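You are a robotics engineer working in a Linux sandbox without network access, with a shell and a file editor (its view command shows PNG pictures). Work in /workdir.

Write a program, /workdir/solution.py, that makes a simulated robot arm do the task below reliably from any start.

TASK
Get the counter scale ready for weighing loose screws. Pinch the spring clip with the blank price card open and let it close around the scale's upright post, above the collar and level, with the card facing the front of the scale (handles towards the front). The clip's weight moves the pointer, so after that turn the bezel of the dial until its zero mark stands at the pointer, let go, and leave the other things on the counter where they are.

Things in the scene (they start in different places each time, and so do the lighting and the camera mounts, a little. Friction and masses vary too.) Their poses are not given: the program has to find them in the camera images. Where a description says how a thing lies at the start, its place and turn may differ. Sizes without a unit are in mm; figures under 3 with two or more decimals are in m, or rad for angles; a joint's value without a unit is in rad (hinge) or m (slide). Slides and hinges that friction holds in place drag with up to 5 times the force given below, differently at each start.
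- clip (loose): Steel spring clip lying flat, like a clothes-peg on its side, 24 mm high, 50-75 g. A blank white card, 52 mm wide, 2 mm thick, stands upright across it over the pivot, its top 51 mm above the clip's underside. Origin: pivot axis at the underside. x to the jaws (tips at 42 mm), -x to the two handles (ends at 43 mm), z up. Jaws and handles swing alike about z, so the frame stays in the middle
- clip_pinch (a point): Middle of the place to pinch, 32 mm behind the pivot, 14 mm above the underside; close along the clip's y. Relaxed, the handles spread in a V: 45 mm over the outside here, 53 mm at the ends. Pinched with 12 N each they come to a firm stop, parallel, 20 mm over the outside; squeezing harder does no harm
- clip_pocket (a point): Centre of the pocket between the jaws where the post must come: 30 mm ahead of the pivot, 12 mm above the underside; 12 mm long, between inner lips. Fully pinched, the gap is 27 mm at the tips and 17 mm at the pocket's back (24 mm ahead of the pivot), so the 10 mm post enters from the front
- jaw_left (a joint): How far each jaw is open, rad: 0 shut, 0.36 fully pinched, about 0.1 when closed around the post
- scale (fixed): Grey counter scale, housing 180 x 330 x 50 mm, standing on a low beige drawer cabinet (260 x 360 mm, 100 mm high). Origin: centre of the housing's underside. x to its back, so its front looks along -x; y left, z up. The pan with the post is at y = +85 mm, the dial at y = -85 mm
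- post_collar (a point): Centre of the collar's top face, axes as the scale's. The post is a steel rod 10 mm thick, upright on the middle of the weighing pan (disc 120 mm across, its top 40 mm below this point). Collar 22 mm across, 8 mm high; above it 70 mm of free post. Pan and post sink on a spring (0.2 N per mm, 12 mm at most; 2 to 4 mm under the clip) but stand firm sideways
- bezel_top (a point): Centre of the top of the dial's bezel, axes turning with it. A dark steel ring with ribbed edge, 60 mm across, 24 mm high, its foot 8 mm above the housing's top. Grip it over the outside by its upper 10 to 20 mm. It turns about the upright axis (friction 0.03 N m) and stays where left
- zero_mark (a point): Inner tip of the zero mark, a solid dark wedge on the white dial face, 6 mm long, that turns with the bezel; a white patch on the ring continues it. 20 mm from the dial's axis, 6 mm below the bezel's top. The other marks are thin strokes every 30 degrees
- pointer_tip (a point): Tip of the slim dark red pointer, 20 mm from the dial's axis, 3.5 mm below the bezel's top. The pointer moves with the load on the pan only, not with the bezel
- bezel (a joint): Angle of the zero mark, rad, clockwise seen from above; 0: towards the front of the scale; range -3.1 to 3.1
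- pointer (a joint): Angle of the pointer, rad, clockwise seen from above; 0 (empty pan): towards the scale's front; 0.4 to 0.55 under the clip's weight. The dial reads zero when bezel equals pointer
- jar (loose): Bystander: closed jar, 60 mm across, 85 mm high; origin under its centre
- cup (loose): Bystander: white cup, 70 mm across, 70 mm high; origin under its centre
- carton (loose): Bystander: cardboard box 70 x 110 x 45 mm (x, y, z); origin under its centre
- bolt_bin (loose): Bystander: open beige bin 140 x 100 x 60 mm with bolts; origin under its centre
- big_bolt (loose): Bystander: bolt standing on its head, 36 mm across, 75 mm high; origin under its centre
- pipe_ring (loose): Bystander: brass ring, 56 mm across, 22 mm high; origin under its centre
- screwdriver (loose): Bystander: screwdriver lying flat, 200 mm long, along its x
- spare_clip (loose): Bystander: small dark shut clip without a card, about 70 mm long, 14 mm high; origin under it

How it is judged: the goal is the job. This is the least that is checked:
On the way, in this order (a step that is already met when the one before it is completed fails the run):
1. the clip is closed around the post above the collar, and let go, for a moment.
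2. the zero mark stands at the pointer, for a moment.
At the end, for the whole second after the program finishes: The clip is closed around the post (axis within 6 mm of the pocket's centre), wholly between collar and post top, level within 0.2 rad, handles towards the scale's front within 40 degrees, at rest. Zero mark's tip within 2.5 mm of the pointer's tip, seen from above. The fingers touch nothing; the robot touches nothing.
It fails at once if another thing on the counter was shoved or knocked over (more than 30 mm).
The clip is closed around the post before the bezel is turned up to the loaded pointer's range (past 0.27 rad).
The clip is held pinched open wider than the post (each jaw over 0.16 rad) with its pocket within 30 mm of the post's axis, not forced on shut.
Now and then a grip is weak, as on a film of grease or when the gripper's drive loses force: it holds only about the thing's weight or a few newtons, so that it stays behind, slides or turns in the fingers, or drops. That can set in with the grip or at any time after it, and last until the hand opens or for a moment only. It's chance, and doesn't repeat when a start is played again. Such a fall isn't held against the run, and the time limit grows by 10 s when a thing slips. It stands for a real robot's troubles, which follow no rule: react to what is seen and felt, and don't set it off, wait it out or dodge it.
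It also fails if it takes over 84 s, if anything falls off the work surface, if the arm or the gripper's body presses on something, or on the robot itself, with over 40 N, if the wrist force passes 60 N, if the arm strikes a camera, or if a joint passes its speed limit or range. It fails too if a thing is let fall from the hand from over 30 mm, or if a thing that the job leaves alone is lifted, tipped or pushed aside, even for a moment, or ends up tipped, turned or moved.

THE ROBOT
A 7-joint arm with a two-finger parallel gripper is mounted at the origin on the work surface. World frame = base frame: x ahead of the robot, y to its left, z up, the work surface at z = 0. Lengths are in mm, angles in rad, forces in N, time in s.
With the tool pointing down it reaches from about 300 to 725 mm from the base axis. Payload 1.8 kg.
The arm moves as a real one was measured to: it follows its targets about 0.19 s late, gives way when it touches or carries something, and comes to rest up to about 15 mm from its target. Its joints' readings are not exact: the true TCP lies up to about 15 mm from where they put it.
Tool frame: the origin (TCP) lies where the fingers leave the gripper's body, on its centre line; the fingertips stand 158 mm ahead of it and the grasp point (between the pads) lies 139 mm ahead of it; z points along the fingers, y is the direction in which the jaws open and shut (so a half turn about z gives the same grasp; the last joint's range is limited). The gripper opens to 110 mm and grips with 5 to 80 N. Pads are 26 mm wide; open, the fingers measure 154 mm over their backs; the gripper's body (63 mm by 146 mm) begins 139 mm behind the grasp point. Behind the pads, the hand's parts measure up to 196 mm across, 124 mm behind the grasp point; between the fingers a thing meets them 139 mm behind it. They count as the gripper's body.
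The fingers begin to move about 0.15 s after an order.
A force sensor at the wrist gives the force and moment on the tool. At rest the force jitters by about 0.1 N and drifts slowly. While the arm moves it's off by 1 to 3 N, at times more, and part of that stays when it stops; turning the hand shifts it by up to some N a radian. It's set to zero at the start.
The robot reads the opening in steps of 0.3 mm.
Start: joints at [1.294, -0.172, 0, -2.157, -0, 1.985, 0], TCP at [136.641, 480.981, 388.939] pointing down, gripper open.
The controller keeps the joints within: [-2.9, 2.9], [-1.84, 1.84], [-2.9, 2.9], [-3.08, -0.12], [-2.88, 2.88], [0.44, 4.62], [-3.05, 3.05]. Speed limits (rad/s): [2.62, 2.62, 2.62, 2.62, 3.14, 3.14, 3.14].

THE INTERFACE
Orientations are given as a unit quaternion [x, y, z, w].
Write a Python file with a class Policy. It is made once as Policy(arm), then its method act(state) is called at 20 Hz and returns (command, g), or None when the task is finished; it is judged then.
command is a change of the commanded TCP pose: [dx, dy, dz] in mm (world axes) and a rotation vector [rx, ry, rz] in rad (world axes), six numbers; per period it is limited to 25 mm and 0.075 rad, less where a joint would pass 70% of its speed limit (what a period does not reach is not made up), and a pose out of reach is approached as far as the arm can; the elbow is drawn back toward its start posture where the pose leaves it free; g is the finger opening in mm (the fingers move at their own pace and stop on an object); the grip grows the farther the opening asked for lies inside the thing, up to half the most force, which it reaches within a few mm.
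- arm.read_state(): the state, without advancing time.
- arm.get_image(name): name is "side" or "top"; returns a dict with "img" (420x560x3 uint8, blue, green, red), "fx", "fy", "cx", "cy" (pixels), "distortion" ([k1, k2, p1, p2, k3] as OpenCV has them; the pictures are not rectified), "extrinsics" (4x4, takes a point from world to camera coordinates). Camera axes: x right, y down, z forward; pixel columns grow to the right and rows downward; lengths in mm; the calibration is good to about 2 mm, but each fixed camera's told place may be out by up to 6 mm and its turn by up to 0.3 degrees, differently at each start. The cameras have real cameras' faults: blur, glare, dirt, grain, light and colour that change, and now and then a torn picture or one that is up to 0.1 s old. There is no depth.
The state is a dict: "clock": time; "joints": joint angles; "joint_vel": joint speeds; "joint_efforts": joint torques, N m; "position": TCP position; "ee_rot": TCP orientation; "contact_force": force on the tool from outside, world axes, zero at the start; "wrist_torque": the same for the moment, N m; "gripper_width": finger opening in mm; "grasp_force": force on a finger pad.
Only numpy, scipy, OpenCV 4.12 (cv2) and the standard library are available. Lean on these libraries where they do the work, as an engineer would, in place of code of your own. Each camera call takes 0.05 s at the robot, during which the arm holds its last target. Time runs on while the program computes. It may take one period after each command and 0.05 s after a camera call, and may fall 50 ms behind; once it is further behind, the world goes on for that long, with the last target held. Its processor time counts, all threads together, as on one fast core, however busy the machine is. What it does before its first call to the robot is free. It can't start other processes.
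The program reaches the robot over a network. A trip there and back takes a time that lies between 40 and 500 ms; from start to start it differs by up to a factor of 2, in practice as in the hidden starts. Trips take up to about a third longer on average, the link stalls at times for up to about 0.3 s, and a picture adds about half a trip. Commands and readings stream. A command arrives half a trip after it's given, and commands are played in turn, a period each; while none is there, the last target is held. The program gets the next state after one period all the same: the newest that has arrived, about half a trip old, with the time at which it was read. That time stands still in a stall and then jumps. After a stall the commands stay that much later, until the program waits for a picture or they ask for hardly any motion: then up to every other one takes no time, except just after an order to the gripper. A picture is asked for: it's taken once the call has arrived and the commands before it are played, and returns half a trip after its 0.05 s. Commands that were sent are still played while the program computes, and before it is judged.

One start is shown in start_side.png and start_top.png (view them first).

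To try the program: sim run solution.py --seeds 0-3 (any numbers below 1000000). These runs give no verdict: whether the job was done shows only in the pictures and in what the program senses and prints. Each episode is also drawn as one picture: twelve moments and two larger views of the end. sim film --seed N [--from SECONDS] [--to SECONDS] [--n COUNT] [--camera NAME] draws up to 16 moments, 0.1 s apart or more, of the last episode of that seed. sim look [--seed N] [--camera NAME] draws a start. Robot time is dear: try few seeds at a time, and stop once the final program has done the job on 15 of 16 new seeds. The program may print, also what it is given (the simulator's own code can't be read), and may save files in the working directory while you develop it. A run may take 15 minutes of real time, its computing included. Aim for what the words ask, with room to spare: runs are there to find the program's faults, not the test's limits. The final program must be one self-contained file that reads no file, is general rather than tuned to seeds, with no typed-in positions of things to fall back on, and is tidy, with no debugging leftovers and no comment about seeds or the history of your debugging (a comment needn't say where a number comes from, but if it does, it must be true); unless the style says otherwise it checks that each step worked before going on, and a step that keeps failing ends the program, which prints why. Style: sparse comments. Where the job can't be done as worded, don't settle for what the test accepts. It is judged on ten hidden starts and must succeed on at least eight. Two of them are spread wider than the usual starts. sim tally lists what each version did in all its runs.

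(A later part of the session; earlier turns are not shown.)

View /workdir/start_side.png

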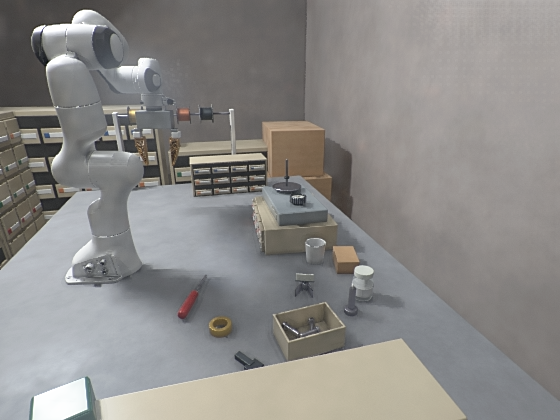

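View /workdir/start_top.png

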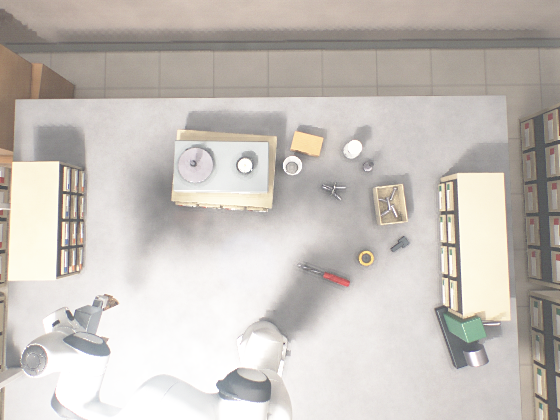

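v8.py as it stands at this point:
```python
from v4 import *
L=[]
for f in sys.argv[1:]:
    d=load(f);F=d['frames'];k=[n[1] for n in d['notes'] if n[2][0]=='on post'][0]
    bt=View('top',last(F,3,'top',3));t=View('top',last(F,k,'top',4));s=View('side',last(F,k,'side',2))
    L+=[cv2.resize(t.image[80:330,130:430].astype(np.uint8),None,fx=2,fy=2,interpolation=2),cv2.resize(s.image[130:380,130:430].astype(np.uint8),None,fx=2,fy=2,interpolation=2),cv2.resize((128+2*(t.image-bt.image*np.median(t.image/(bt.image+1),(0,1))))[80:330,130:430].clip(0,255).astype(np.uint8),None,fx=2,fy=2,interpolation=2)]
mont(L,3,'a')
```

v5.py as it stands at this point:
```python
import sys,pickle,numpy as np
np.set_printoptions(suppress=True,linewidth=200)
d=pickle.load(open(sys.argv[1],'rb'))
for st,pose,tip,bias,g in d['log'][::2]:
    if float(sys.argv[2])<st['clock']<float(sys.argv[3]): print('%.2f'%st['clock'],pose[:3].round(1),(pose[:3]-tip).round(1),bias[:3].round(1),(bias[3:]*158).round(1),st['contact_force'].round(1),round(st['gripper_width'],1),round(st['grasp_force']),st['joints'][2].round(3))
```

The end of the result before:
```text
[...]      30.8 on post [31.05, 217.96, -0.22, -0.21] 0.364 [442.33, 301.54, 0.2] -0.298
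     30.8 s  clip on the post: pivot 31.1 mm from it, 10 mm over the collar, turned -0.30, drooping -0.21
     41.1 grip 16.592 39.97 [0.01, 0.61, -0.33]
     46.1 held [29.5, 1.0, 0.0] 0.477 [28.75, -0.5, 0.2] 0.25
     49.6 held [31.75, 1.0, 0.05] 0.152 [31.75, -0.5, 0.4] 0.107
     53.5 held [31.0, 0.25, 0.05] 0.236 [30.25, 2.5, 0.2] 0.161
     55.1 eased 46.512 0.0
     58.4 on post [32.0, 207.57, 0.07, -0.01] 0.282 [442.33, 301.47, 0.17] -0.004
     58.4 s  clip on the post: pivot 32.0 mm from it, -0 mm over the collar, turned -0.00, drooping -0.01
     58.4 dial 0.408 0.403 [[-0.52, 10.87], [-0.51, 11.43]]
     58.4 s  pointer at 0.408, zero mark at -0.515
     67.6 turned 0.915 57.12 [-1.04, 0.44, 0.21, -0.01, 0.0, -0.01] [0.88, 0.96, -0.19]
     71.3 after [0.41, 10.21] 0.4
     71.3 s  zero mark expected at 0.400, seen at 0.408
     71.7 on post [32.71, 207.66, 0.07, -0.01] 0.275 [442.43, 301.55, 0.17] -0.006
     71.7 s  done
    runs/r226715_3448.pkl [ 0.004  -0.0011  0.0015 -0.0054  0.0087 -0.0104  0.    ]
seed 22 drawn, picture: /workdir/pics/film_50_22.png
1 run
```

```bash
cd /workdir; python3 v8.py runs/r226382*; python3 v5.py runs/r226382* 18 27 | awk 'NR%2' | awk '{print}' | cut -c1-62,100-200; sim film --seed 13 --from 21.5 --to 26 --n 16 --camera side
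```

View /workdir/pics/a.png

```text
18.06 [ 544.  -168.5  159.5] [-35.6   6.7  23.1] [  7.2 -10.4 .4] 16.6 40 -0.04
18.31 [ 517.  -162.3  159.5] [-60.9  12.5   6.1] [  7.2 -10.4 .7] 16.6 40 -0.038
18.51 [ 490.1 -156.   159.5] [-79.6  16.9  10.2] [  7.2 -10.4 .6] 16.6 40 -0.038
18.71 [ 469.9 -151.3  159.5] [-75.4  15.4  12.1] [  7.2 -10.4 .1] 36.4 5 -0.039
18.90 [ 469.9 -151.3  159.5] [-47.9   9.2   9.5] [  7.2 -10.4 .3] 49.8 3 -0.04
19.11 [ 469.9 -151.3  159.5] [-19.    3.2   7.7] [  7.2 -10.4 .4] 50.0 1 -0.04
19.30 [ 469.9 -151.3  159.5] [-5.   0.3  6.6] [  7.2 -10.4   0 50.0 2 -0.04
19.50 [ 469.  -150.8  160. ] [-4.7  0.6  7.2] [  7.2 -10.4   0 50.0 1 -0.04
19.69 [ 463.2 -147.8  160. ] [-10.4   3.6   7.6] [  7.2 -10.4 .6] 50.0 1 -0.039
19.90 [ 456.8 -144.4  160. ] [-16.8   7.2   7.6] [  7.2 -10.4 .7] 50.0 1 -0.037
20.11 [ 454.8 -143.3  160. ] [-16.7   7.4   8.3] [  7.2 -10.4 . ] 50.0 1 -0.028
20.31 [ 454.8 -143.3  149.2] [-11.    4.4  -2.2] [  7.2 -10.4 . ] 50.0 1 -0.011
20.51 [ 454.8 -143.3  115. ] [ -5.6   1.6 -37.1] [  7.2 -10.4 .6] 50.0 1 0.002
20.71 [ 454.8 -143.3   89.8] [ -4.2   1.3 -60.9] [  7.2 -10.4  50.0 1 0.004
20.91 [ 454.8 -143.3   88. ] [ -2.6   1.3 -45. ] [  7.2 -10.4  50.0 1 0.004
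21.10 [ 454.8 -143.3   88. ] [  0.7   0.2 -12.7] [  7.2 -10.4 .5] 50.0 1 0.004
21.31 [ 454.8 -143.3   88. ] [ 2.2 -0.3  7. ] [  7.2 -10.4   0 50.0 1 0.004
21.49 [ 454.8 -143.3   88. ] [1.1 0.1 7.7] [  7.7 -10.4   2.8].0 1 0.004
21.51 [ 454.8 -143.3   88. ] [1.  0.1 7.7] [  8.1 -10.3   6.2].0 1 0.004
21.90 [ 454.8 -143.3   88. ] [0.7 0.2 7.6] [  8.5 -10.3   9.5].0 1 0.004
22.10 [ 454.8 -143.3   87.9] [0.5 0.3 7. ] [  8.7 -10.2  12. ].0 1 0.004
22.30 [ 454.8 -143.3   80. ] [-0.8  0.7 -3.4] [  8.7 -10.2  12 50.0 1 0.004
22.49 [ 451.4 -142.9   67.3] [ -5.8   1.6 -19.3] [  8.7 -10.2 .6] 50.0 1 0.004
22.70 [ 436.2 -140.8   64.3] [-21.9   4.  -24.3] [  8.7 -10.2 .2] 50.0 1 0.004
22.90 [ 421.  -138.8   61.2] [-36.2   5.8 -24.9] [  8.7 -10.2  50.0 1 0.004
23.07 [ 406.8 -136.9   55.4] [-46.    6.3 -22. ] [  8.7 -10.2 .6] 50.0 1 0.004
23.31 [ 393.3 -135.1   47.8] [-47.4   5.6 -19.4] [  8.7 -10.2  50.0 1 0.004
23.51 [ 382.5 -133.6   37. ] [-47.    6.  -29.8] [  8.7 -10.2  50.0 1 0.004
23.68 [ 373.4 -132.4   24.4] [-42.7   5.4 -38.6] [  8.7 -10.2  50.0 1 0.002
23.89 [ 369.7 -131.9   10. ] [-29.7   3.5 -44.1] [  8.7 -10.2 .8] 50.0 1 -0.0
24.11 [ 368.6 -131.7    5.5] [-17.1   1.4 -35. ] [  8.7 -10.2  50.0 1 -0.002
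24.30 [ 368.6 -131.7    5.5] [ -8.   -0.  -24.3] [  8.7 -10.2  50.0 2 -0.003
24.51 [ 368.6 -131.7    5.5] [ -2.8  -1.  -13.8] [  8.7 -10.2 .1] 50.0 2 -0.003
24.71 [ 368.6 -131.7    5.5] [-1.7 -1.1 -9.5] [  8.7 -10.2  12 50.0 2 -0.003
24.91 [ 368.6 -131.7    5.5] [-2.2 -0.9 -9.4] [  8.7 -10.2  12 62.8 0 -0.003
25.11 [ 368.6 -131.7    7.4] [-2.3 -0.7 -7.6] [  8.7 -10.2  12 63.9 0 -0.003
25.31 [ 368.6 -131.7   34. ] [-2.3 -0.6 19. ] [  8.7 -10.2  12 63.9 0 -0.003
25.51 [ 368.6 -131.7   72. ] [-2.5 -0.5 56.7] [  8.7 -10.2  12 63.9 0 -0.003
25.70 [ 368.6 -131.7  104.6] [-4.7  0.5 76.1] [  8.7 -10.2  12 63.9 0 -0.003
25.91 [ 368.6 -131.7  110.6] [-8.9  2.4 43.1] [  8.7 -10.2  12 63.9 0 -0.003
26.10 [ 368.6 -131.7  143. ] [-10.6   3.4  39.1] [  8.7 -10.2  63.9 0 -0.003
26.31 [ 368.6 -131.7  207.2] [-8.4  2.7 89.3] [  8.7 -10.2  12 63.9 0 -0.003
26.51 [ 368.6 -131.7  272. ] [ -5.2   2.  132.4] [  8.7 -10.2 . ] 63.9 0 -0.003
26.71 [ 359.3 -106.6  310. ] [-18.6  29.1 108.2] [  8.7 -10.2 .3] 63.9 0 -0.003
26.89 [336.8 -45.8 310. ] [-41.1  90.3  42.3] [  8.7 -10.2  12.9 0 -0.003
picture: /workdir/pics/part_2_13.png
```

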